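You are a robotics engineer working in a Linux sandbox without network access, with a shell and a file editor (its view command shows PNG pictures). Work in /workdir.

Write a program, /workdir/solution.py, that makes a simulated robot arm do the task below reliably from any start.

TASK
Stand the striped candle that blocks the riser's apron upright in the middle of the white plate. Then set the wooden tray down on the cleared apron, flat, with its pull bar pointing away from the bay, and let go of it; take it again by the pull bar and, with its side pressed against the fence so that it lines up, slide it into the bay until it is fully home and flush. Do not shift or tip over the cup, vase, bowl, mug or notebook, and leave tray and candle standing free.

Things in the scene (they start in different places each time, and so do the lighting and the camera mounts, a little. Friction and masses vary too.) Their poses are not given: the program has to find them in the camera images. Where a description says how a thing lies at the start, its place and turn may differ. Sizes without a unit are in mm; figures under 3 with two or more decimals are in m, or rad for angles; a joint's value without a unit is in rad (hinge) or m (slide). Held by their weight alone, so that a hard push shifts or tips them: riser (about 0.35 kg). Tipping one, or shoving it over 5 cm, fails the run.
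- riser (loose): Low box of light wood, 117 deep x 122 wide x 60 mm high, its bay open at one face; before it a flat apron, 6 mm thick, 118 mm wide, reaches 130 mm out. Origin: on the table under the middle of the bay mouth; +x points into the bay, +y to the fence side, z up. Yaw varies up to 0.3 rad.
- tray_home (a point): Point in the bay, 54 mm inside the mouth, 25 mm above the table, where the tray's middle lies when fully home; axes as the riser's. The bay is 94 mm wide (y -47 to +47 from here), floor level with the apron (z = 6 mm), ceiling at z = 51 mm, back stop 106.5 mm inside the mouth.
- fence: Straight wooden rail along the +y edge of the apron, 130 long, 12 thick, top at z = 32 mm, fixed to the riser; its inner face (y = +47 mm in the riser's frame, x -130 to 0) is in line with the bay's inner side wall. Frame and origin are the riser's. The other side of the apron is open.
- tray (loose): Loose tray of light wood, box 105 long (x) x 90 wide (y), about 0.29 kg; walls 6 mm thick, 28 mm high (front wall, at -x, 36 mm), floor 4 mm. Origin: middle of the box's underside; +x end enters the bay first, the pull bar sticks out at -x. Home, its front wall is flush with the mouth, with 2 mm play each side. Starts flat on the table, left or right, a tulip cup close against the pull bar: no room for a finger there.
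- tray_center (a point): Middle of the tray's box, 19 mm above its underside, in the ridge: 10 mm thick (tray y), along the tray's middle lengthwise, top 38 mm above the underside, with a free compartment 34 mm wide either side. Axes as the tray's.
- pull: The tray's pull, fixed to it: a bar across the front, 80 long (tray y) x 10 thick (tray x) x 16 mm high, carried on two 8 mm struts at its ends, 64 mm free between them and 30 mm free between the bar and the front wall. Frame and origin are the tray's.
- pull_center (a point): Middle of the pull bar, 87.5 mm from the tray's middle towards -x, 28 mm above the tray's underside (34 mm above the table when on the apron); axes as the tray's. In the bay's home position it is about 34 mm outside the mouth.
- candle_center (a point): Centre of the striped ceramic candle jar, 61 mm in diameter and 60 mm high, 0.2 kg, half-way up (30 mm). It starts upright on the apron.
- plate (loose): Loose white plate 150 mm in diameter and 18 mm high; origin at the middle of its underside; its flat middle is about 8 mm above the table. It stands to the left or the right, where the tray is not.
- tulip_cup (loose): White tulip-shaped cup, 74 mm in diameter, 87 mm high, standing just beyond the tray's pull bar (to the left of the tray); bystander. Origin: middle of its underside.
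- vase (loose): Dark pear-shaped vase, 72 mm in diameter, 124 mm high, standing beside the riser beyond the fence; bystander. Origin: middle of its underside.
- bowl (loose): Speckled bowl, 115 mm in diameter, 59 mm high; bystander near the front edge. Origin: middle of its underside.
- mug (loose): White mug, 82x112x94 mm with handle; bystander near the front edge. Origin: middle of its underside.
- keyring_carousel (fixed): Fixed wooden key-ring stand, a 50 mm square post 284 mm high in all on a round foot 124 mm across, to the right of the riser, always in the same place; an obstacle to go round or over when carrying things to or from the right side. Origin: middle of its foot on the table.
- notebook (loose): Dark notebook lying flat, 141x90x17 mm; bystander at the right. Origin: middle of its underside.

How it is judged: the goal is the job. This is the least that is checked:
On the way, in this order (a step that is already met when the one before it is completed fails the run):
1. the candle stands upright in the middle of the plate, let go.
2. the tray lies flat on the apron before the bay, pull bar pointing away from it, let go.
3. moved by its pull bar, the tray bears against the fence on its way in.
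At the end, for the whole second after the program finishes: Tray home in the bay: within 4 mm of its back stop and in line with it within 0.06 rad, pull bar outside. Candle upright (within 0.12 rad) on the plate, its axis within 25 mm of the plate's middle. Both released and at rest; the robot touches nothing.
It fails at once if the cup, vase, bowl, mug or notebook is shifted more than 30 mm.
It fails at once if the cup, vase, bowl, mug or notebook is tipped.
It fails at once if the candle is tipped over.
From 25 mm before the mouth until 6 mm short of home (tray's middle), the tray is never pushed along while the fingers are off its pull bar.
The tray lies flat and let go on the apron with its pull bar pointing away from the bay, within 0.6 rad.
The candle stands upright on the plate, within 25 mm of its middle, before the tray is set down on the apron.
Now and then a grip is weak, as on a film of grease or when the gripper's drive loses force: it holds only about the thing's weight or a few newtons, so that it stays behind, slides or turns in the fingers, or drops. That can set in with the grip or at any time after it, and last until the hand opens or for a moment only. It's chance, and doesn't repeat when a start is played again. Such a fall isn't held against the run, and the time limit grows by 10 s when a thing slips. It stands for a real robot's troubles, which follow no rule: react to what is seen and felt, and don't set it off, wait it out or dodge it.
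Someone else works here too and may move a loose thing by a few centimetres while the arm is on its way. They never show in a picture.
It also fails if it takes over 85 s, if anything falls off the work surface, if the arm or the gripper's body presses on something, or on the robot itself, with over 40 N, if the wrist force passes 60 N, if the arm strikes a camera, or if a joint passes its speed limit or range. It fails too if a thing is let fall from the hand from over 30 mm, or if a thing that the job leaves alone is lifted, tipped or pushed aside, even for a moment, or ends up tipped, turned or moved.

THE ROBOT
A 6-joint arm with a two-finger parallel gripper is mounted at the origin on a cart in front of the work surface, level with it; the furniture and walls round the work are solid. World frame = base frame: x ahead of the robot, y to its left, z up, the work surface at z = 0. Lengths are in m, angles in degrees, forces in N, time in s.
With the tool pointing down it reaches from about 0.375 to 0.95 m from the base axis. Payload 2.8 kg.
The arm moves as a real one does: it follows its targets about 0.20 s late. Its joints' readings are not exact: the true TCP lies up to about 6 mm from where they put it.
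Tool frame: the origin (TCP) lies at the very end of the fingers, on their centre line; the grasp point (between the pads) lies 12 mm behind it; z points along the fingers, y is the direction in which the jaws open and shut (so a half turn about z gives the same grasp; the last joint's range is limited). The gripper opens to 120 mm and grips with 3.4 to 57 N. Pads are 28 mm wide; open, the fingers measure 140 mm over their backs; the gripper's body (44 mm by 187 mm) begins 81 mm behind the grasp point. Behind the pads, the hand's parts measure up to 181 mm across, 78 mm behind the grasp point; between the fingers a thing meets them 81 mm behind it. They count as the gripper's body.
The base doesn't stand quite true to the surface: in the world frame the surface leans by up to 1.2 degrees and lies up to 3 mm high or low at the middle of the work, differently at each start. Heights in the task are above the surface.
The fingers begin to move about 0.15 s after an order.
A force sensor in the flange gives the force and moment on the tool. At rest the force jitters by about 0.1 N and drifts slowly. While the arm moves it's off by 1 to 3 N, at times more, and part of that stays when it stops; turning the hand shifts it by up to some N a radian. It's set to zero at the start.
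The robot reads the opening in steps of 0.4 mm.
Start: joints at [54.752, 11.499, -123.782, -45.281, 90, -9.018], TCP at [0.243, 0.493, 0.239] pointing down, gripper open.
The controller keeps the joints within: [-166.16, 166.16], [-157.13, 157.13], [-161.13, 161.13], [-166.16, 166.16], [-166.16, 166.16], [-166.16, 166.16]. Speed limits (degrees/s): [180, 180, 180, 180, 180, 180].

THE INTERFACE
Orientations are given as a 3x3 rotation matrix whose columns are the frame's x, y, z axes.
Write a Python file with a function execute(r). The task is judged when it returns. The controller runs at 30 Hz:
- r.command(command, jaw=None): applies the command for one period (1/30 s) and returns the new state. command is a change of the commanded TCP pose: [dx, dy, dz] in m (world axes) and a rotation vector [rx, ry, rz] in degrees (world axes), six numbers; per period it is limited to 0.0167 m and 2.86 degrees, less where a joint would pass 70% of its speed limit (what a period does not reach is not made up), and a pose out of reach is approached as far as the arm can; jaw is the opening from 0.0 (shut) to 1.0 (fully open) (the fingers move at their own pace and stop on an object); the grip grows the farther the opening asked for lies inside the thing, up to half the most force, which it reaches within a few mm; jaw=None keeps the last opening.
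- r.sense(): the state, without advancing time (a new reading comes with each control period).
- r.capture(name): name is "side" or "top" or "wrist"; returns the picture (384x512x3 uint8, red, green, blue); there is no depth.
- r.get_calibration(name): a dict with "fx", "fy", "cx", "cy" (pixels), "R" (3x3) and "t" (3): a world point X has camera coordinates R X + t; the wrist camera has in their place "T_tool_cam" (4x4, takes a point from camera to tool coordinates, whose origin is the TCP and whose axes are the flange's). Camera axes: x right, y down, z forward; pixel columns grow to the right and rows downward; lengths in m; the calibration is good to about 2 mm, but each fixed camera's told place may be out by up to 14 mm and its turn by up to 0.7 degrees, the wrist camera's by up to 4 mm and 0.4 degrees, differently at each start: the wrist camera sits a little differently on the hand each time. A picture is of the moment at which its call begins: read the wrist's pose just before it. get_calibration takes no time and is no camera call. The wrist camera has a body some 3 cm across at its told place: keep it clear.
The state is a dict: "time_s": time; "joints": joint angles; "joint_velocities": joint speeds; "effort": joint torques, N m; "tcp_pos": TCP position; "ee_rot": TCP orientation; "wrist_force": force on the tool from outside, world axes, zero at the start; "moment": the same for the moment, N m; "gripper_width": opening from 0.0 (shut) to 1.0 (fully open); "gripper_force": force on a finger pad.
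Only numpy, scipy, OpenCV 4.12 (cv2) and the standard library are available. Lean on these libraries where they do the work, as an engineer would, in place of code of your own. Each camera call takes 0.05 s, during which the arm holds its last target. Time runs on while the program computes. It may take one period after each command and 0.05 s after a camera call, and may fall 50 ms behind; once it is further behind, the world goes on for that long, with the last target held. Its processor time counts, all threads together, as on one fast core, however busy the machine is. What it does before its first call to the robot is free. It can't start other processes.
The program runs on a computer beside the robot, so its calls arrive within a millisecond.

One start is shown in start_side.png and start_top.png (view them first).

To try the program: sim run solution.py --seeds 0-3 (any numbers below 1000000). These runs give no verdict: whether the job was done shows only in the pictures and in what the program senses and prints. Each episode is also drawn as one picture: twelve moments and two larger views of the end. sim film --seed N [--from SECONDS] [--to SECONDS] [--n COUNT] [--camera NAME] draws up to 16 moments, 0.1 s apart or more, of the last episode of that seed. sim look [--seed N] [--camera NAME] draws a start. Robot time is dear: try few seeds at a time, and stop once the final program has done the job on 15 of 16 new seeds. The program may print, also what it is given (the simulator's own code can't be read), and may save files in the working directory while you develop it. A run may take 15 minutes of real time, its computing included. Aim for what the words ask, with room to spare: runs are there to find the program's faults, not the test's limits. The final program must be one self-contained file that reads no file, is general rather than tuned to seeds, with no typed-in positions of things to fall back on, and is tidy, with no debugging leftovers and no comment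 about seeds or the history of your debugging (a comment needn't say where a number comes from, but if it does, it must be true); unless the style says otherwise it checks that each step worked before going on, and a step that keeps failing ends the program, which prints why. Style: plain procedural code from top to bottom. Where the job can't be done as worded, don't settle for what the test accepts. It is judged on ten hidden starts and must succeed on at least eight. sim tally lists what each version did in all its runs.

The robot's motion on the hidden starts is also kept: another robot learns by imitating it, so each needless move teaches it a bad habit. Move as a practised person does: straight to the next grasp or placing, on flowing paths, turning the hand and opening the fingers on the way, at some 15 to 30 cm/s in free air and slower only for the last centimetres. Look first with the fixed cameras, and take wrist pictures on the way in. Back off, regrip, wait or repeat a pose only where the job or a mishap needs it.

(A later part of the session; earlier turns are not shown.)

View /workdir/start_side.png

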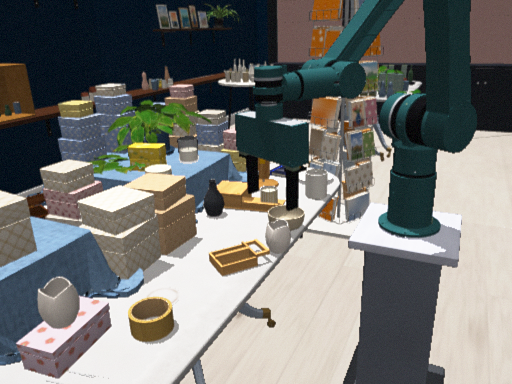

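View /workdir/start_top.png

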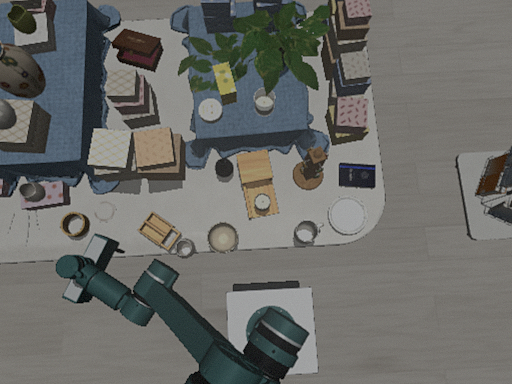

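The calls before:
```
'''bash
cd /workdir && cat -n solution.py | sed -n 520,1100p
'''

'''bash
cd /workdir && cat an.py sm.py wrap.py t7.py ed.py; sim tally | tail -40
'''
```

```text
   520	
   521	def run(arm, seconds_left=0.0):
   522	    while len(arm.plan) > seconds_left * RATE:
   523	        step(arm)
   524	
   525	
   526	def wait(arm, seconds):
   527	    for _ in range(round(seconds * RATE)):
   528	        step(arm)
   529	
   530	
   531	def ease(seconds, ramp):
   532	    """Progress from 0 to 1 per period: speed up over ramp, cruise, slow down."""
   533	    t = (np.arange(max(2, int(np.ceil(seconds * RATE)))) + 0.5) / RATE
   534	    speed = np.sin(np.pi / 2 * np.minimum(np.minimum(t, t[::-1]) / ramp, 1)) ** 2
   535	    return np.r_[0, np.cumsum(speed) / speed.sum()]
   536	
   537	
   538	def add_path(arm, path, delay=0):
   539	    """Lay a path of poses over what is planned already, delay periods from now."""
   540	    steps = np.diff(path, axis=0)
   541	    plan = np.zeros((max(len(arm.plan), delay + len(steps)), 4))
   542	    plan[:len(arm.plan)] = arm.plan
   543	    plan[delay:delay + len(steps)] += steps
   544	    arm.plan = plan
   545	
   546	
   547	def glide(arm, change, speed, ramp=0.3, delay=0):
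   548	    cruise = max(np.linalg.norm(change[:3]) / speed, abs(change[3]) / TURN_SPEED)
   549	    add_path(arm, np.outer(ease(cruise + ramp, ramp), change), delay)
   550	
   551	
   552	def glide_to_height(arm, z, speed, ramp=0.3, delay=0):
   553	    glide(arm, np.array([0, 0, z - planned(arm)[2], 0]), speed, ramp, delay)
   554	
   555	
   556	def correct(arm, goal):
   557	    """Bend the planned move so that it ends over goal. Returns the size of the change."""
   558	    change = (goal - planned(arm)) * [1, 1, 0, 1]
   559	    glide(arm, change, 0.12, 0.25)
   560	    return np.linalg.norm(change[:2]) + 0.08 * abs(change[3])
   561	
   562	
   563	def brake(arm):
   564	    arm.plan = arm.plan[:6] * np.linspace(0.85, 0.1, 6)[:len(arm.plan), None]
   565	    run(arm)
   566	
   567	
   568	def stop_here(arm, slack=0.0):
   569	    """Drop the plan and pull the target back up to where the lagging arm is."""
   570	    arm.plan = np.array([[0, 0, hand_pose(arm)[2] + slack - arm.pose[2], 0]])
   571	
   572	
   573	def straight_heading(xy):
   574	    """The hand's heading at xy with the last joint at zero."""
   575	    return np.arctan2(xy[1], xy[0]) - np.arcsin(ARM_OFFSET / np.hypot(xy[0], xy[1]))
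   576	
   577	
   578	def within_turn(xy, heading):
   579	    """The heading that the last joint can take at xy nearest to the given one, and by how much it misses."""
   580	    straight = straight_heading(xy)
   581	    wanted = wrap(heading - straight)
   582	    return straight + np.clip(wanted, -LAST_JOINT, LAST_JOINT), max(abs(wanted) - LAST_JOINT, 0)
   583	
   584	
   585	def room(stand, path, discs):
   586	    """Distance from the stand's axis to the hand's outline at each pose of path."""
   587	    x, y, radius = np.transpose(discs)
   588	    centres = (path[:, :1] + 1j * path[:, 1:2]) + (x + 1j * y) * np.exp(1j * path[:, 3:])
   589	    return (abs(centres - complex(*stand)) - radius).min(1)
   590	
   591	
   592	def route(start, goal, stand, discs):
   593	    """The quickest path that keeps clear of the stand: straight if it can be, else bowed towards the robot."""
   594	    needed = min(STAND_ROOM, *(room(stand, np.array([start, goal]), discs) - 0.003))
   595	    change, options = goal - start, []
   596	    for bow, (begin, end) in itertools.product(np.arange(0, 0.11, 0.02), ((0, 1), (0, 0.65), (0.35, 1))):
   597	        length = np.hypot(np.linalg.norm(change[:3]), 2.3 * bow)
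   598	        seconds = max(length / SPEED + 0.45, (abs(change[3]) / TURN_SPEED + 0.3) / (end - begin))
   599	        s = ease(seconds, 0.45)
   600	        path = start + np.outer(s, change)
   601	        path[:, 0] -= 4 * bow * s * (1 - s)
   602	        turning = ease(seconds * (end - begin), 0.3)
   603	        turned = np.interp(np.linspace(0, 1, len(s)), np.linspace(begin, end, len(turning)), turning)
   604	        path[:, 3] = start[3] + change[3] * turned
   605	        near_stand = max(needed - room(stand, path, discs).min(), 0)
   606	        near_base = max(0.375 - np.hypot(path[:, 0], path[:, 1]).min(), 0)
   607	        options.append((seconds + bow + 200 * (near_stand + near_base), path))
   608	    return min(options, key=lambda item: item[0])[1]
   609	
   610	
   611	def rise(arm, floor, hang):
   612	    """Start lifting whatever hangs below the fingertips to carrying height."""
   613	    if planned(arm)[2] < floor + hang + CARRY_HEIGHT - 0.005:
   614	        glide_to_height(arm, floor + hang + CARRY_HEIGHT, 0.2)
   615	
   616	
   617	def approach(arm, scene, goal, aim, hover, jaw=0.0, hang=0.0, discs=HAND_DISCS):
   618	    """Go over the bystanders to hover above goal, while aim(view) corrects goal from two wrist pictures.
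   619	
   620	    Returns the corrected goal, with the hand still coming down."""
   621	    floor = scene.riser[2]
   622	    rise(arm, floor, hang)
   623	    while arm.pose[2] < floor + hang + 0.085:
   624	        step(arm)
   625	    arm.jaw = jaw
   626	    if np.linalg.norm(goal[:2] - planned(arm)[:2]) + 0.05 * abs(goal[3] - planned(arm)[3]) > 0.004:
   627	        add_path(arm, route(planned(arm), np.r_[goal[:2], floor + hang + CARRY_HEIGHT, goal[3]], scene.stand, discs))
   628	    run(arm, 0.6)
   629	    early = aim(wrist_view(arm))
   630	    if early is not None:
   631	        goal = early
   632	        correct(arm, goal)
   633	    run(arm, 0.35)
   634	    glide_to_height(arm, goal[2] + hover, 0.16)
   635	    run(arm, 0.3)
   636	    late = aim(wrist_view(arm))
   637	    if late is None and early is None:
   638	        raise Mishap("it is not where it was last seen")
   639	    if late is not None:
   640	        goal = late
   641	        if correct(arm, goal) > 0.006:
   642	            run(arm, 0.15)
   643	    return goal
   644	
   645	
   646	def reach_in(arm, z):
   647	    """Bring the open fingers down round a thing, giving up if they land on something."""
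   648	    glide_to_height(arm, z, 0.1, 0.25)
   649	    rest = felt(arm, 10)[2]
   650	    while len(arm.plan):
   651	        step(arm)
   652	        if felt(arm, 2)[2] - rest > 7:
   653	            stop_here(arm)
   654	            raise Mishap("the fingers landed on something")
   655	
   656	
   657	def grip(arm, thickness):
   658	    """Close the fingers and check that the thing is between them."""
   659	    width, arm.jaw = arm.jaw, 0.0
   660	    wait(arm, 0.25)
   661	    for _ in range(RATE // 2):
   662	        before = opening(arm)
   663	        step(arm)
   664	        if abs(opening(arm) - before) < 0.0003:
   665	            break
   666	    closed_to = opening(arm)
   667	    if abs(closed_to - thickness) > 0.005:
   668	        release(arm, width)
   669	        raise Mishap(f"the fingers closed to {1000 * closed_to:.0f} mm, not {1000 * thickness:.0f}")
   670	    arm.held = thickness
   671	
   672	
   673	def take(arm, scene, pose, thickness):
   674	    """Grip the thing at pose and start to lift it; a grip that gives way at once is taken afresh."""
   675	    width, z = arm.jaw, arm.pose[2]
   676	    for _ in range(3):
   677	        grip(arm, thickness)
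   678	        hold(arm, pose, hand_pose(arm))
   679	        rise(arm, scene.riser[2], -arm.load[2])
   680	        while arm.state["gripper_force"] > FIRM_GRIP:
   681	            if arm.pose[2] > z + 0.025 or not len(arm.plan):
   682	                return
   683	            step(arm)
   684	        arm.plan = arm.plan[:0]
   685	        glide_to_height(arm, z + 0.002, 0.25, 0.07)
   686	        release(arm, width)
   687	        reach_in(arm, z)
   688	    raise Mishap("the grip stays weak")
   689	
   690	
   691	def release(arm, width):
   692	    arm.held, arm.jaw = 0.0, width
   693	    for _ in range(RATE):
   694	        step(arm)
   695	        if opening(arm) > width - 0.008:
   696	            break
   697	
   698	
   699	def set_down(arm, z):
   700	    """Lower the thing in hand, the last bit slowly, until it is felt to stand; z is where that is expected."""
   701	    glide_to_height(arm, z + 0.006, 0.11, 0.25)
   702	    glide_to_height(arm, z - 0.02, 0.013, 0.15, delay=max(len(arm.plan) - 7, 0))
   703	    rest = felt(arm, 10)[2]
   704	    for _ in range(len(arm.plan) + 8):
   705	        step(arm)
   706	        if felt(arm, 2)[2] - rest > 4:
   707	            break
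   708	    stop_here(arm)
   709	    if hand_pose(arm)[2] > z + 0.022:
   710	        raise Mishap("it came down on something")
   711	
   712	
   713	def hold(arm, pose, hand):
   714	    """Note the pose of the thing in hand, as it is when the hand is at hand."""
   715	    spin = turn(-hand[3])
   716	    arm.load = np.r_[spin @ (pose[:3] - hand[:3]), pose[3] - hand[3], spin[:2, :2] @ pose[4:]]
   717	
   718	
   719	def held_pose(arm, hand):
   720	    spin = turn(hand[3])
   721	    return np.r_[hand[:3] + spin @ arm.load[:3], arm.load[3] + hand[3], spin[:2, :2] @ arm.load[4:]]
   722	
   723	
   724	def hand_for(arm, position, heading):
   725	    """The hand pose that puts the thing in hand at position."""
   726	    return np.r_[position - turn(heading) @ arm.load[:3], heading]
   727	
   728	
   729	def search_views(arm, scene):
   730	    """Wrist pictures from ever higher up, for finding a thing again after a mishap."""
   731	    for height in CARRY_HEIGHT, 0.25:
   732	        glide_to_height(arm, max(scene.riser[2] + height, planned(arm)[2]), 0.2)
   733	        run(arm)
   734	        wait(arm, 0.25)
   735	        yield wrist_view(arm)
   736	
   737	
   738	# ---------------------------------------------------------------- the candle
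   739	
   740	def pick_candle(arm, scene):
   741	    def grasp():
   742	        R, p = frame(scene.riser)
   743	        x, y, z = (scene.candle - p) @ R
   744	        by_fence = -0.14 < x < 0 and abs(y) < 0.04
   745	        margin = max(APRON_TOP + CANDLE_HEIGHT - z, 0) if by_fence else 0
   746	        return np.r_[scene.candle + [0, 0, margin - CANDLE_GRASP_DEPTH], scene.riser[3]]
   747	
   748	    def aim(view):
   749	        rim = see_candle(arm, view, scene.candle)
   750	        if rim is None:
   751	            return None
   752	        scene.candle = rim
   753	        jar = (CANDLE, np.eye(3), rim - [0, 0, CANDLE_HEIGHT])
   754	        riser = see_wood(arm, view, RISER, scene.riser, hidden=[jar], swing=0.2)
   755	        if riser is not None:
   756	            scene.riser = riser
   757	        return grasp()
   758	
   759	    goal = approach(arm, scene, grasp(), aim, hover=0.045, jaw=0.086)
   760	    reach_in(arm, goal[2])
   761	    take(arm, scene, np.r_[scene.candle - [0, 0, CANDLE_HEIGHT], 0, 0, 0], 0.061)
   762	
   763	
   764	def place_candle(arm, scene):
   765	    def over_plate():
   766	        return hand_for(arm, scene.plate - [0, 0, PLATE_DIP], 0.1)
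   767	
   768	    def aim(view):
   769	        for slid in 0, 0.010, 0.020:
   770	            guess = held_pose(arm, view.pose)[:3] + [0, 0, CANDLE_HEIGHT - slid]
   771	            share, rim = fit_candle(view, guess, spans=(12, 6, 3))
   772	            if share > 0.55:
   773	                hold(arm, np.r_[rim - [0, 0, CANDLE_HEIGHT], 0, 0, 0], view.pose)
   774	                break
   775	        ring = see_plate(arm, view, scene.plate, [(CANDLE, *frame(held_pose(arm, view.pose)))])
   776	        if ring is None:
   777	            return None
   778	        scene.plate = ring
   779	        return over_plate()
   780	
   781	    goal = approach(arm, scene, over_plate(), aim, hover=0.045, hang=-arm.load[2])
   782	    set_down(arm, goal[2])
   783	    scene.candle = np.r_[held_pose(arm, hand_pose(arm))[:2], scene.plate[2] - PLATE_DIP + CANDLE_HEIGHT]
   784	    arm.load = None
   785	    release(arm, 0.082)
   786	    rise(arm, scene.riser[2], 0)
   787	    wait(arm, 0.2)
   788	    view = wrist_view(arm)
   789	    share, scene.candle = fit_candle(view, scene.candle)
   790	    ring = see_plate(arm, view, scene.plate, [(CANDLE, np.eye(3), scene.candle - [0, 0, CANDLE_HEIGHT])], reach=0.04)
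   791	    if ring is not None:
   792	        scene.plate = ring
   793	    if share < 0.45 or not candle_placed(scene):
   794	        raise Mishap("the candle does not stand in the middle of the plate")
   795	
   796	
   797	def candle_placed(scene):
   798	    x, y, z = scene.candle - scene.plate
   799	    return np.hypot(x, y) < 0.012 and abs(z + PLATE_DIP - CANDLE_HEIGHT) < 0.012
   800	
   801	
   802	def move_candle(arm, scene):
   803	    if not arm.held and not candle_placed(scene):
   804	        pick_candle(arm, scene)
   805	    if arm.held:
   806	        place_candle(arm, scene)
   807	
   808	
   809	def find_candle(arm, scene):
   810	    """After a mishap, look for the plate if the candle is still in hand, and else for the candle."""
   811	    if arm.held:
   812	        for view in search_views(arm, scene):
   813	            ring = see_plate(arm, view, scene.plate, [(CANDLE, *frame(held_pose(arm, view.pose)))], reach=0.15)
   814	            if ring is not None:
   815	                scene.plate = ring
   816	                return
   817	        raise Mishap("the plate is not to be seen")
   818	    arm.jaw = 0.086
   819	    for view in search_views(arm, scene):
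   820	        for support in 0.005, 0.03, 0.06:
   821	            rim = see_candle(arm, view, np.r_[arm.pose[:2], scene.riser[2] + support + CANDLE_HEIGHT], reach=0.15)
   822	            if rim is not None:
   823	                scene.candle = rim
   824	                return
   825	    raise Mishap("the candle is not to be seen standing upright")
   826	
   827	
   828	# ---------------------------------------------------------------- the tray
   829	
   830	def pick_tray(arm, scene):
   831	    """Take the tray by its ridge: camera towards its far end, unless the last joint or the stand forbids it."""
   832	    def grasp(flip):
   833	        tips = point(scene.tray, RIDGE_GRASP)
   834	        heading, miss = within_turn(tips, scene.tray[3] + flip)
   835	        return np.r_[tips, heading], miss
   836	
   837	    def drawback(flip):
   838	        goal, miss = grasp(flip)
   839	        return miss / np.radians(2) + max(0.055 - room(scene.stand, goal[None], HAND_DISCS)[0], 0) / 0.005 + (flip > 0)
   840	
   841	    def aim(view):
   842	        tray = see_wood(arm, view, TRAY, scene.tray, wood=[(RISER, *frame(scene.riser))])
   843	        if tray is None:
   844	            return None
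   845	        scene.tray = tray
   846	        goal, miss = grasp(flip)
   847	        if miss > np.radians(7) or abs(goal[3] - planned(arm)[3]) > np.pi:
   848	            raise Mishap("the tray lies turned beyond the last joint's range")
   849	        return goal
   850	
   851	    flip = min((0, np.pi), key=drawback)
   852	    goal = approach(arm, scene, grasp(flip)[0], aim, hover=0.045, jaw=0.034)
   853	    reach_in(arm, goal[2])
   854	    across = turn(scene.tray[3])[:2, 1]
   855	    gripped = np.r_[scene.tray[:4], across * (across @ scene.tray[4:])]        # the pads take out any roll
   856	    take(arm, scene, gripped, 0.010)
   857	
   858	
   859	def place_tray(arm, scene):
   860	    """Set the tray on the apron just clear of fence and mouth, as squarely as the last joint allows."""
   861	    def over_apron(near):
   862	        square = near + wrap(scene.riser[3] - arm.load[3] - near)
   863	        middle = straight_heading(point(scene.riser, [-0.07, 0, 0]))
   864	        heading = np.clip(square, middle - LAST_JOINT, middle + LAST_JOINT)
   865	        x, y, _ = (TRAY_OUTLINE @ turn(heading - square).T).max(0)
   866	        sag = -(TRAY_OUTLINE[:4] @ frame(arm.load)[0][2]).min()
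   867	        return hand_for(arm, point(scene.riser, [-0.009 - x, FENCE_FACE - 0.007 - y, APRON_TOP + sag]), heading)
   868	
   869	    def aim(view):
   870	        tray = see_held_tray(arm, view, scene.riser)
   871	        if tray is not None:
   872	            hold(arm, tray, view.pose)
   873	        riser = see_wood(arm, view, RISER, scene.riser, hidden=[(TRAY, *frame(held_pose(arm, view.pose)))], swing=0.2)
   874	        if riser is not None:
   875	            scene.riser = riser
   876	        return over_apron(first[3])
   877	
   878	    first = over_apron(straight_heading(scene.riser))
   879	    outline = (TRAY_OUTLINE * 0.75) @ turn(arm.load[3]).T + arm.load[:3]
   880	    discs = HAND_DISCS + [(x, y, 0.022) for x, y, _ in outline]
   881	    goal = approach(arm, scene, first, aim, hover=0.066, hang=-arm.load[2], discs=discs)
   882	    set_down(arm, goal[2])
   883	    scene.tray = np.r_[held_pose(arm, hand_pose(arm))[:4], scene.riser[4:]]
   884	    arm.load = None
   885	    release(arm, PULL_OPENING)
   886	
   887	
   888	def see_tray_on_riser(arm, view, scene, slack):
   889	    """Measure riser and tray in one picture; slack is how far the tray may be from where it is thought to be.
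   890	
   891	    Returns the share of the tray's edges that was found."""
   892	    riser = see_wood(arm, view, RISER, scene.riser, wood=[(TRAY, *frame(scene.tray))],
   893	                     reach=0.024, swing=0.07, least=0.45)
   894	    if riser is None:
   895	        raise Mishap("the riser is not where it was last seen")
   896	    scene.riser = riser
   897	    share, tray = fit_edges(arm, view, TRAY, scene.tray, np.array([slack, slack, slack, 5 * slack, 0.005, 0.005]),
   898	                            wood=[(RISER, *frame(riser))], spans=(8, 4, 2))
   899	    if share > 0.4:
   900	        scene.tray = tray
   901	    return share
   902	
   903	
   904	def tray_in_riser(scene):
   905	    """The tray's x, y, z and yaw in the riser's frame."""
   906	    R, p = frame(scene.riser)
   907	    return np.r_[(scene.tray[:3] - p) @ R, wrap(scene.tray[3] - scene.riser[3])]
   908	
   909	
   910	def tray_on_apron(scene):
   911	    """Whether the tray lies flat before or in the bay, pull bar pointing away from it."""
   912	    x, y, z, yaw = tray_in_riser(scene)
   913	    lean = np.linalg.norm(scene.tray[4:] - scene.riser[4:])
   914	    return -0.1 < x < 0.06 and -0.035 < y < 0.008 and abs(z - APRON_TOP) < 0.008 and abs(yaw) < 0.45 and lean < 0.07
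   915	
   916	
   917	def tray_home(scene):
   918	    x, _, _, yaw = tray_in_riser(scene)
   919	    return x > HOME_X - 0.0025 and abs(yaw) < 0.04
   920	
   921	
   922	def pick_pull(arm, scene):
   923	    def grasp():
   924	        return np.r_[point(scene.tray, PULL_GRASP), wrap(scene.tray[3]) + side * np.pi / 2]
   925	
   926	    side = 1 if arm.pose[3] > -0.8 else -1
   927	    arm.jaw = PULL_OPENING
   928	    glide_to_height(arm, scene.riser[2] + 0.085, 0.15, 0.25)
   929	    while arm.pose[2] < scene.riser[2] + 0.05:
   930	        step(arm)
   931	    glide(arm, (grasp() - planned(arm)) * [1, 1, 0, 1], 0.15)
   932	    run(arm, 0.3)
   933	    view = wrist_view(arm)
   934	    glide_to_height(arm, grasp()[2] + 0.034, 0.1, 0.25)
   935	    if see_tray_on_riser(arm, view, scene, 0.004) < 0.4 or not tray_on_apron(scene):
   936	        raise Mishap("the tray does not lie flat on the apron")
   937	    if correct(arm, grasp()) > 0.006:
   938	        run(arm, 0.15)
   939	    reach_in(arm, grasp()[2])
   940	    grip(arm, 0.010)
   941	    hold(arm, scene.tray, hand_pose(arm))
   942	
   943	
   944	def slide_home(arm, scene):
   945	    """Press the tray's side to the fence and push it along until it meets the back stop."""
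   946	    def measure(view):
   947	        scene.tray = held_pose(arm, view.pose)
   948	        see_tray_on_riser(arm, view, scene, 0.002)
   949	        hold(arm, scene.tray, view.pose)
   950	
   951	    def along_fence(x):
   952	        """Hand pose with the tray's side on the fence, its near corner leading by a hair."""
   953	        position = point(scene.riser, [x, FENCE_FACE - TRAY_HALF_WIDTH, tray_in_riser(scene)[2]])
   954	        return hand_for(arm, position, arm.pose[3] + wrap(scene.riser[3] - 0.005 - arm.load[3] - arm.pose[3]))
   955	
   956	    def beyond_fence():
   957	        return (hand_pose(arm) - touching)[:3] @ axes[:, 1]
   958	
   959	    def lean():
   960	        """Keep a light force on fence and apron: any more would take the loose riser along."""
   961	        change = felt(arm, 3) - rest
   962	        on_fence = -change[3:] @ axes[:, 0] / FLANGE_TO_PADS          # the moment reads finer than the force
   963	        sideways = np.clip(0.003 * (FENCE_FORCE - on_fence), -0.002, np.clip(0.009 - beyond_fence(), 0, 0.004))
   964	        upward = np.clip(0.0005 * (change[2] - np.clip(change[2], 3, 8)), -0.003, 0.003)
   965	        return np.r_[axes @ [0, sideways, upward], 0] / RATE
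   966	
   967	    rest, axes = np.mean(arm.felt[-15:-8], axis=0), turn(scene.riser[3])
   968	    start_x = min(tray_in_riser(scene)[0] + 0.002, HOME_X)
   969	    stop_here(arm, 0.0003)
   970	    view = wrist_view(arm)
   971	    glide(arm, (along_fence(start_x) - planned(arm)) * [1, 1, 0, 1], 0.02, 0.2)
   972	    measure(view)
   973	    touching = along_fence(start_x)
   974	    correct(arm, touching)
   975	    run(arm)
   976	    for _ in range(RATE // 2):
   977	        if beyond_fence() > -0.002:
   978	            break
   979	        step(arm)
   980	    arm.comply = lean
   981	    glide(arm, along_fence(HOME_X - 0.008) - touching, 0.07)
   982	    run(arm, 0.65)
   983	    measure(wrist_view(arm))
   984	    for _ in range(3):
   985	        ahead = axes[:, 0] * ((along_fence(HOME_X + 0.0015) - planned(arm))[:3] @ axes[:, 0])
   986	        glide(arm, np.r_[ahead, 0], 0.02, 0.15, delay=max(len(arm.plan) - 6, 0))
   987	        run(arm)
   988	        arm.comply = None
   989	        wait(arm, 0.17)
   990	        measure(wrist_view(arm))
   991	        if tray_home(scene):
   992	            return
   993	    raise Mishap("the tray does not go in")
   994	
   995	
   996	def stow_tray(arm, scene):
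   997	    if not arm.held and not tray_on_apron(scene):
   998	        pick_tray(arm, scene)
   999	    if arm.held:
  1000	        place_tray(arm, scene)
  1001	    pick_pull(arm, scene)
  1002	    try:
  1003	        slide_home(arm, scene)
  1004	    finally:
  1005	        arm.comply = arm.load = None
  1006	        brake(arm)
  1007	        release(arm, 0.024)
  1008	    glide_to_height(arm, scene.riser[2] + 0.1, 0.15)
  1009	    run(arm, 0.1)
  1010	    see_tray_on_riser(arm, wrist_view(arm), scene, 0.002)
  1011	    if not tray_home(scene):
  1012	        raise Mishap("the tray is not fully home")
  1013	
  1014	
  1015	def find_tray(arm, scene):
  1016	    """After a mishap, look for the tray anywhere below the hand, and check on the riser."""
  1017	    if arm.held:
  1018	        return
  1019	    if arm.load is not None:
  1020	        x, y, _, yaw = held_pose(arm, arm.pose)[:4]
  1021	        scene.tray = np.r_[x, y, scene.riser[2] + 0.003, yaw, scene.riser[4:]]
  1022	        arm.load, arm.jaw = None, 0.034
  1023	    in_bay = tray_on_apron(scene) and tray_in_riser(scene)[0] > -0.05           # then little of it shows
  1024	    for view in search_views(arm, scene):
  1025	        tray = see_wood(arm, view, TRAY, scene.tray, wood=[(RISER, *frame(scene.riser))], least=0.4 if in_bay else 0.7)
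  1026	        if tray is None:
  1027	            guess = np.r_[scene.tray[:2], scene.riser[2] + 0.008, scene.tray[3], 0, 0]
  1028	            tray = see_fallen_tray(arm, view, guess, scene.riser)
  1029	        if tray is not None:
  1030	            riser = see_wood(arm, view, RISER, scene.riser, wood=[(TRAY, *frame(tray))], swing=0.2)
  1031	            scene.tray, scene.riser = tray, scene.riser if riser is None else riser
  1032	            return
  1033	    raise Mishap("the tray is not to be seen lying upright")
  1034	
  1035	
  1036	# ---------------------------------------------------------------- the job
  1037	
  1038	def persist(arm, scene, work, find_again):
  1039	    """Do a piece of work; after a mishap stop, find the thing again and go on from there."""
  1040	    mishap = None
  1041	    for _ in range(TRIES):
  1042	        try:
  1043	            if mishap:
  1044	                print(f"Trying again: {mishap}.")
  1045	                brake(arm)
  1046	                find_again(arm, scene)
  1047	            work(arm, scene)
  1048	            return
  1049	        except Mishap as why:
  1050	            mishap = why
  1051	    raise mishap
  1052	
  1053	
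  1054	def execute(r):
  1055	    arm = SimpleNamespace(robot=r, state=r.sense(), pose=np.array(START_POSE), sent=np.array(START_POSE),
  1056	                          plan=np.zeros((0, 4)), comply=None, felt=[np.zeros(6)],
  1057	                          jaw=FULL_OPENING, held=0.0, load=None)
  1058	    try:
  1059	        scene = survey(arm)
  1060	        persist(arm, scene, move_candle, find_candle)
  1061	        persist(arm, scene, stow_tray, find_tray)
  1062	    except Mishap as why:
  1063	        print(f"Stopped: {why}.")
  1064	        return
  1065	    print("Done: the candle stands on the plate and the tray is home.")
```

```text
import sys,pickle,numpy as np,cv2
import solution as S
from solution import *
np.set_printoptions(suppress=True,precision=1,linewidth=220)
def mm(p): return np.r_[p[:3]*1e3,np.degrees(p[3:])]
def L(k): return pickle.load(open('d/r%s.pkl'%k,'rb'))
def mkview(pic):
    n,s,img,c,_=pic
    if n=='top': return make_view(img,c,c['R'],c['t'])
    T=c['T_tool_cam']; Rc=s['ee_rot']@T[:3,:3]; e=s['tcp_pos']+s['ee_rot']@T[:3,3]
    return make_view(img,c,Rc.T,-Rc.T@e,[(hand_shape(s['gripper_width']*.12),s['ee_rot'],s['tcp_pos'])])
def rel(r,t): return mm(tray_in_riser(SimpleNamespace(riser=r,tray=t)))
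def fits(l):
    for i,k,g,(sh,p),*_ in l['fits']:
        pic=l['pics'][i]; ex=''
        if k=='R': r=p
        if k=='T' and pic[4] in('pick_pull','slide_home',''): ex=rel(r,p)
        print(i,'%.1f'%pic[1]['time_s'],pic[4][:10],'z%3d'%(pic[1]['tcp_pos'][2]*1e3),k,'%.2f'%sh,mm(p),'d',mm(p-g)[:4],ex)
def pics(l,sel=None,k=1,cols=4):
    O=[]
    for i,pic in enumerate(l['pics']):
        if sel and i not in sel: continue
        v=mkview(pic); I=cv2.resize(pic[2],None,fx=k,fy=k,interpolation=cv2.INTER_CUBIC)
        for j,kind,g,(sh,p),w,h,*_ in l['fits']:
            if j!=i: continue
            if kind in 'RT':
                try: P,n,o=visible_edges(v,RISER if kind=='R' else TRAY,p,w,h); Q=project(v,point(p,P))
                except Exception: continue
            else: a=np.linspace(0,6.28,40); Q=project(v,p+w*np.c_[np.cos(a),np.sin(a),0*a]); o=a*0+1
            for q,oo in zip(Q,o): cv2.circle(I,tuple((((q+.5)*k-.5)*16).astype(int)),10 if k==1 else 16,{'R':(255,0,0),'T':(0,0,255)}.get(kind,(0,255,0)) if oo else {'R':(255,0,255),'T':(0,255,255)}[kind],-1,shift=4)
        cv2.putText(I,str(i),(5,20),0,.7,(255,255,0),2); O.append(I[:310*k])
    while len(O)%cols: O.append(O[0]*0)
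    cv2.imwrite('a.png',np.vstack([np.hstack(O[i:i+cols]) for i in range(0,len(O),cols)])[...,::-1])
def ticks(l,t0,t1,n=1):
    for c,j,s,ph in [x for x in l['ticks'] if t0<=x[2]['time_s']<=t1][::n]:
        print('%.2f'%s['time_s'],ph[:9],mm(c),(s['tcp_pos']-c[:3])*1e3,'F',s['wrist_force'],'w%.1f g%.0f'%(s['gripper_width']*120,s['gripper_force']))
if __name__=='__main__':
    l=L(sys.argv[1]); print(' '.join('%s@%.1f'%(n,t) for t,n in l['ev'])); fits(l); pics(l)
from an import *
for k in sys.argv[1:]:
    l=L(k); sv=l['survey']; print('== log',k,'T %.1f'%l['ticks'][-1][2]['time_s'],'grips',sum(n=='grip' for t,n in l['ev']),'j6 %.0f j3 %.0f'%(max(abs(x[2]['joints'][5]) for x in l['ticks']),min(x[2]['joints'][2] for x in l['ticks'])))
    def row(kind,phs,ref):
        out=[]
        for i,kk,g,(sh,p),*_ in l['fits']:
            if kk==kind and l['pics'][i][4] in phs: out.append('%d:%.2f(%s)'%(i,sh,','.join('%.0f'%a for a in mm(p-ref[:len(p)])[:4])))
        print(' ',kind,mm(ref)[:4],*out)
    row('C',['pick_candle'],sv['candle']); row('P',['place_candle'],sv['plate']); row('T',['pick_tray'],sv['tray']); row('R',['pick_candle','place_tray','pick_pull','slide_home',''],sv['riser'])
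    out=[]
    for i,kk,g,(sh,p),w,*_ in l['fits']:
        if kk=='T' and w: r=np.r_[w[0][2],np.arctan2(w[0][1][1,0],w[0][1][0,0]),-w[0][1][1,2],w[0][1][0,2]]
        if kk=='P': pl=p
        if kk=='C' and l['pics'][i][4]=='place_candle': c=(sh,p)
        if kk=='T' and l['pics'][i][4] in('pick_pull','slide_home','') and i>3: out.append('%d:%.2f(%s)'%(i,sh,','.join('%.1f'%a for a in rel(r,p))))
    try: print('  candle-plate %.2f'%c[0],(c[1]-pl)*1e3,' tray',*out)
    except NameError: pass
    ev=[t for t,n in l['ev'] if n=='slide_home']
    if ev:
        T=[x[2] for x in l['ticks'] if x[2]['time_s']>=ev[-1]-.5 and x[3] in('grip','slide_home','reach_in')]; A=turn(r[3]); M0=np.mean([x['moment'] for x in T[:6]],0); F0=np.mean([x['wrist_force'] for x in T[:6]],0)
        X=np.array([(x['tcp_pos']-r[:3])@A[:,0] for x in T])+.0875; f=np.array([-(x['moment']-M0)@A[:,0]/.18 for x in T]); fz=np.array([x['wrist_force'][2]-F0[2] for x in T])
        B=[(X>=a)&(X<a+.015) for a in np.arange(-.055,.05,.015)]
        print('  fence N',np.array([f[b].mean() for b in B if b.any()]),'Fz',np.array([fz[b].mean() for b in B if b.any()]))


# ---- development recorder
import pickle, os, traceback
_exec=execute; _L=dict(ticks=[],pics=[],fits=[],ev=[]); _phase=['']
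def _mm(p): return np.round(np.r_[np.array(p[:3])*1e3,np.degrees(p[3:])],1).tolist()
class _R:
    def __init__(s,r): s.r=r; s.cum=np.array(START_POSE)
    def sense(s): return s.r.sense()
    def get_calibration(s,n): return s.r.get_calibration(n)
    def capture(s,n):
        st=s.r.sense(); im=s.r.capture(n); _L['pics'].append((n,st,im,s.r.get_calibration(n),_phase[0])); return im
    def command(s,c,j=None):
        st=s.r.command(c,j); s.cum=s.cum+[*c[:3],np.radians(c[5])]; _L['ticks'].append((s.cum,j,st,_phase[0])); return st
def _t(): return _L['ticks'][-1][2]['time_s'] if _L['ticks'] else 0
def _hook(name):
    f=globals()[name]
    def g(*a,**k):
        old=_phase[0]; _phase[0]=name
        _L['ev'].append((_t(),name))
        try: return f(*a,**k)
        finally: _phase[0]=old
    globals()[name]=g
for _n in 'pick_candle place_candle pick_tray place_tray pick_pull slide_home reach_in grip release set_down'.split(): _hook(_n)
_sv=survey
def survey(arm):
    o=_sv(arm); _L['survey']=dict(vars(o)); return o
_fe=fit_edges; _fr=fit_circles
def fit_edges(arm,view,shape,guess,spread,wood=(),hidden=(),spans=(8,4,2)):
    k=dict(spans=spans)
    o=_fe(arm,view,shape,guess,spread,wood,hidden,**k); _L['fits'].append((len(_L['pics'])-1,'R' if shape is RISER else 'T',guess,o,wood,hidden,spread,k)); return o
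def fit_circles(view,centre,circles,hidden=(),**k):
    o=_fr(view,centre,circles,hidden,**k); _L['fits'].append((len(_L['pics'])-1,'C' if len(circles)>1 else 'P',centre,o,circles[0][0],hidden,None,k)); return o
def execute(r):
    try: _exec(_R(r))
    except Exception: print(traceback.format_exc()[-700:])
    k=len([f for f in os.listdir('d') if f.startswith('r')]); pickle.dump(_L,open('d/r%d.pkl'%k,'wb')); print('log',k)
from an import *
S.step=lambda a:None
for k in map(int,sys.argv[1:]):
  l=L(k); out=[]
  for i,pic in enumerate(l['pics']):
    F=[f for f in l['fits'] if f[0]==i]
    if pic[4] in('pick_pull','slide_home') :
      R=[f for f in F if f[1]=='R'][0]; T=[f for f in F if f[1]=='T'][0]
      sc=SimpleNamespace(riser=R[2],tray=T[2])
      try: sh=see_tray_on_riser(None,mkview(pic),sc,.004 if pic[4]=='pick_pull' else .002); out.append('%.2f dR%s rel%s'%(sh,mm(sc.riser-R[2])[[0,1,3]],rel(sc.riser,sc.tray)[[0,1,3]]))
      except Mishap as e: out.append(str(e))
  print(k,*out)
s=open('solution.py').read()
def rep(a,b):
    global s
    assert a in s,a
    s=s.replace(a,b)
def block(a,b,new):
    global s
    i=s.index(a); j=s.index(b,i); s=s[:i]+new+s[j:]
def done(): open('solution.py','w').write(s)
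versions 1-6: 13 runs
version 7, dev.py: 4 runs, on seeds 1,12,17,40; peak wrist force 16 N, highest fall 1 mm, largest shift of a thing to be left alone 0 mm
version 8, dev.py: 6 runs, on seeds 1-6; peak wrist force 20 N, highest fall 1 mm, largest shift of a thing to be left alone 0 mm
version 9, dev.py: 6 runs, on seeds 3,18,21,23,38,45; peak wrist force 2 N, highest fall 0 mm, largest shift of a thing to be left alone 0 mm
version 10, dev.py: 1 runs, on seeds 3; peak wrist force 12 N, highest fall 0 mm, largest shift of a thing to be left alone 0 mm
version 11, dev.py: 5 runs, on seeds 18,21,23,38,45; peak wrist force 11 N, highest fall 0 mm, largest shift of a thing to be left alone 0 mm
version 12, dev.py: 4 runs, on seeds 2,21,44-45; peak wrist force 15 N, highest fall 0 mm, largest shift of a thing to be left alone 0 mm
version 13, drop.py: 1 runs, on seeds 6; peak wrist force 21 N, highest fall 97 mm, largest shift of a thing to be left alone 0 mm
version 14, drop.py: 1 runs, on seeds 5; peak wrist force 11 N, highest fall 26 mm, largest shift of a thing to be left alone 1 mm
version 15, drop.py: 1 runs, on seeds 7; peak wrist force 9 N, highest fall 54 mm, largest shift of a thing to be left alone 0 mm
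version 16, drop.py: 1 runs, on seeds 5; peak wrist force 25 N, highest fall 33 mm, largest shift of a thing to be left alone 14 mm
version 17, drop.py: 1 runs, on seeds 9; peak wrist force 2 N, highest fall 34 mm, largest shift of a thing to be left alone 3 mm
version 18, dev.py: 6 runs, on seeds 100-105; peak wrist force 37 N, highest fall 0 mm, largest shift of a thing to be left alone 0 mm
The program as it stands hasn't run.
```

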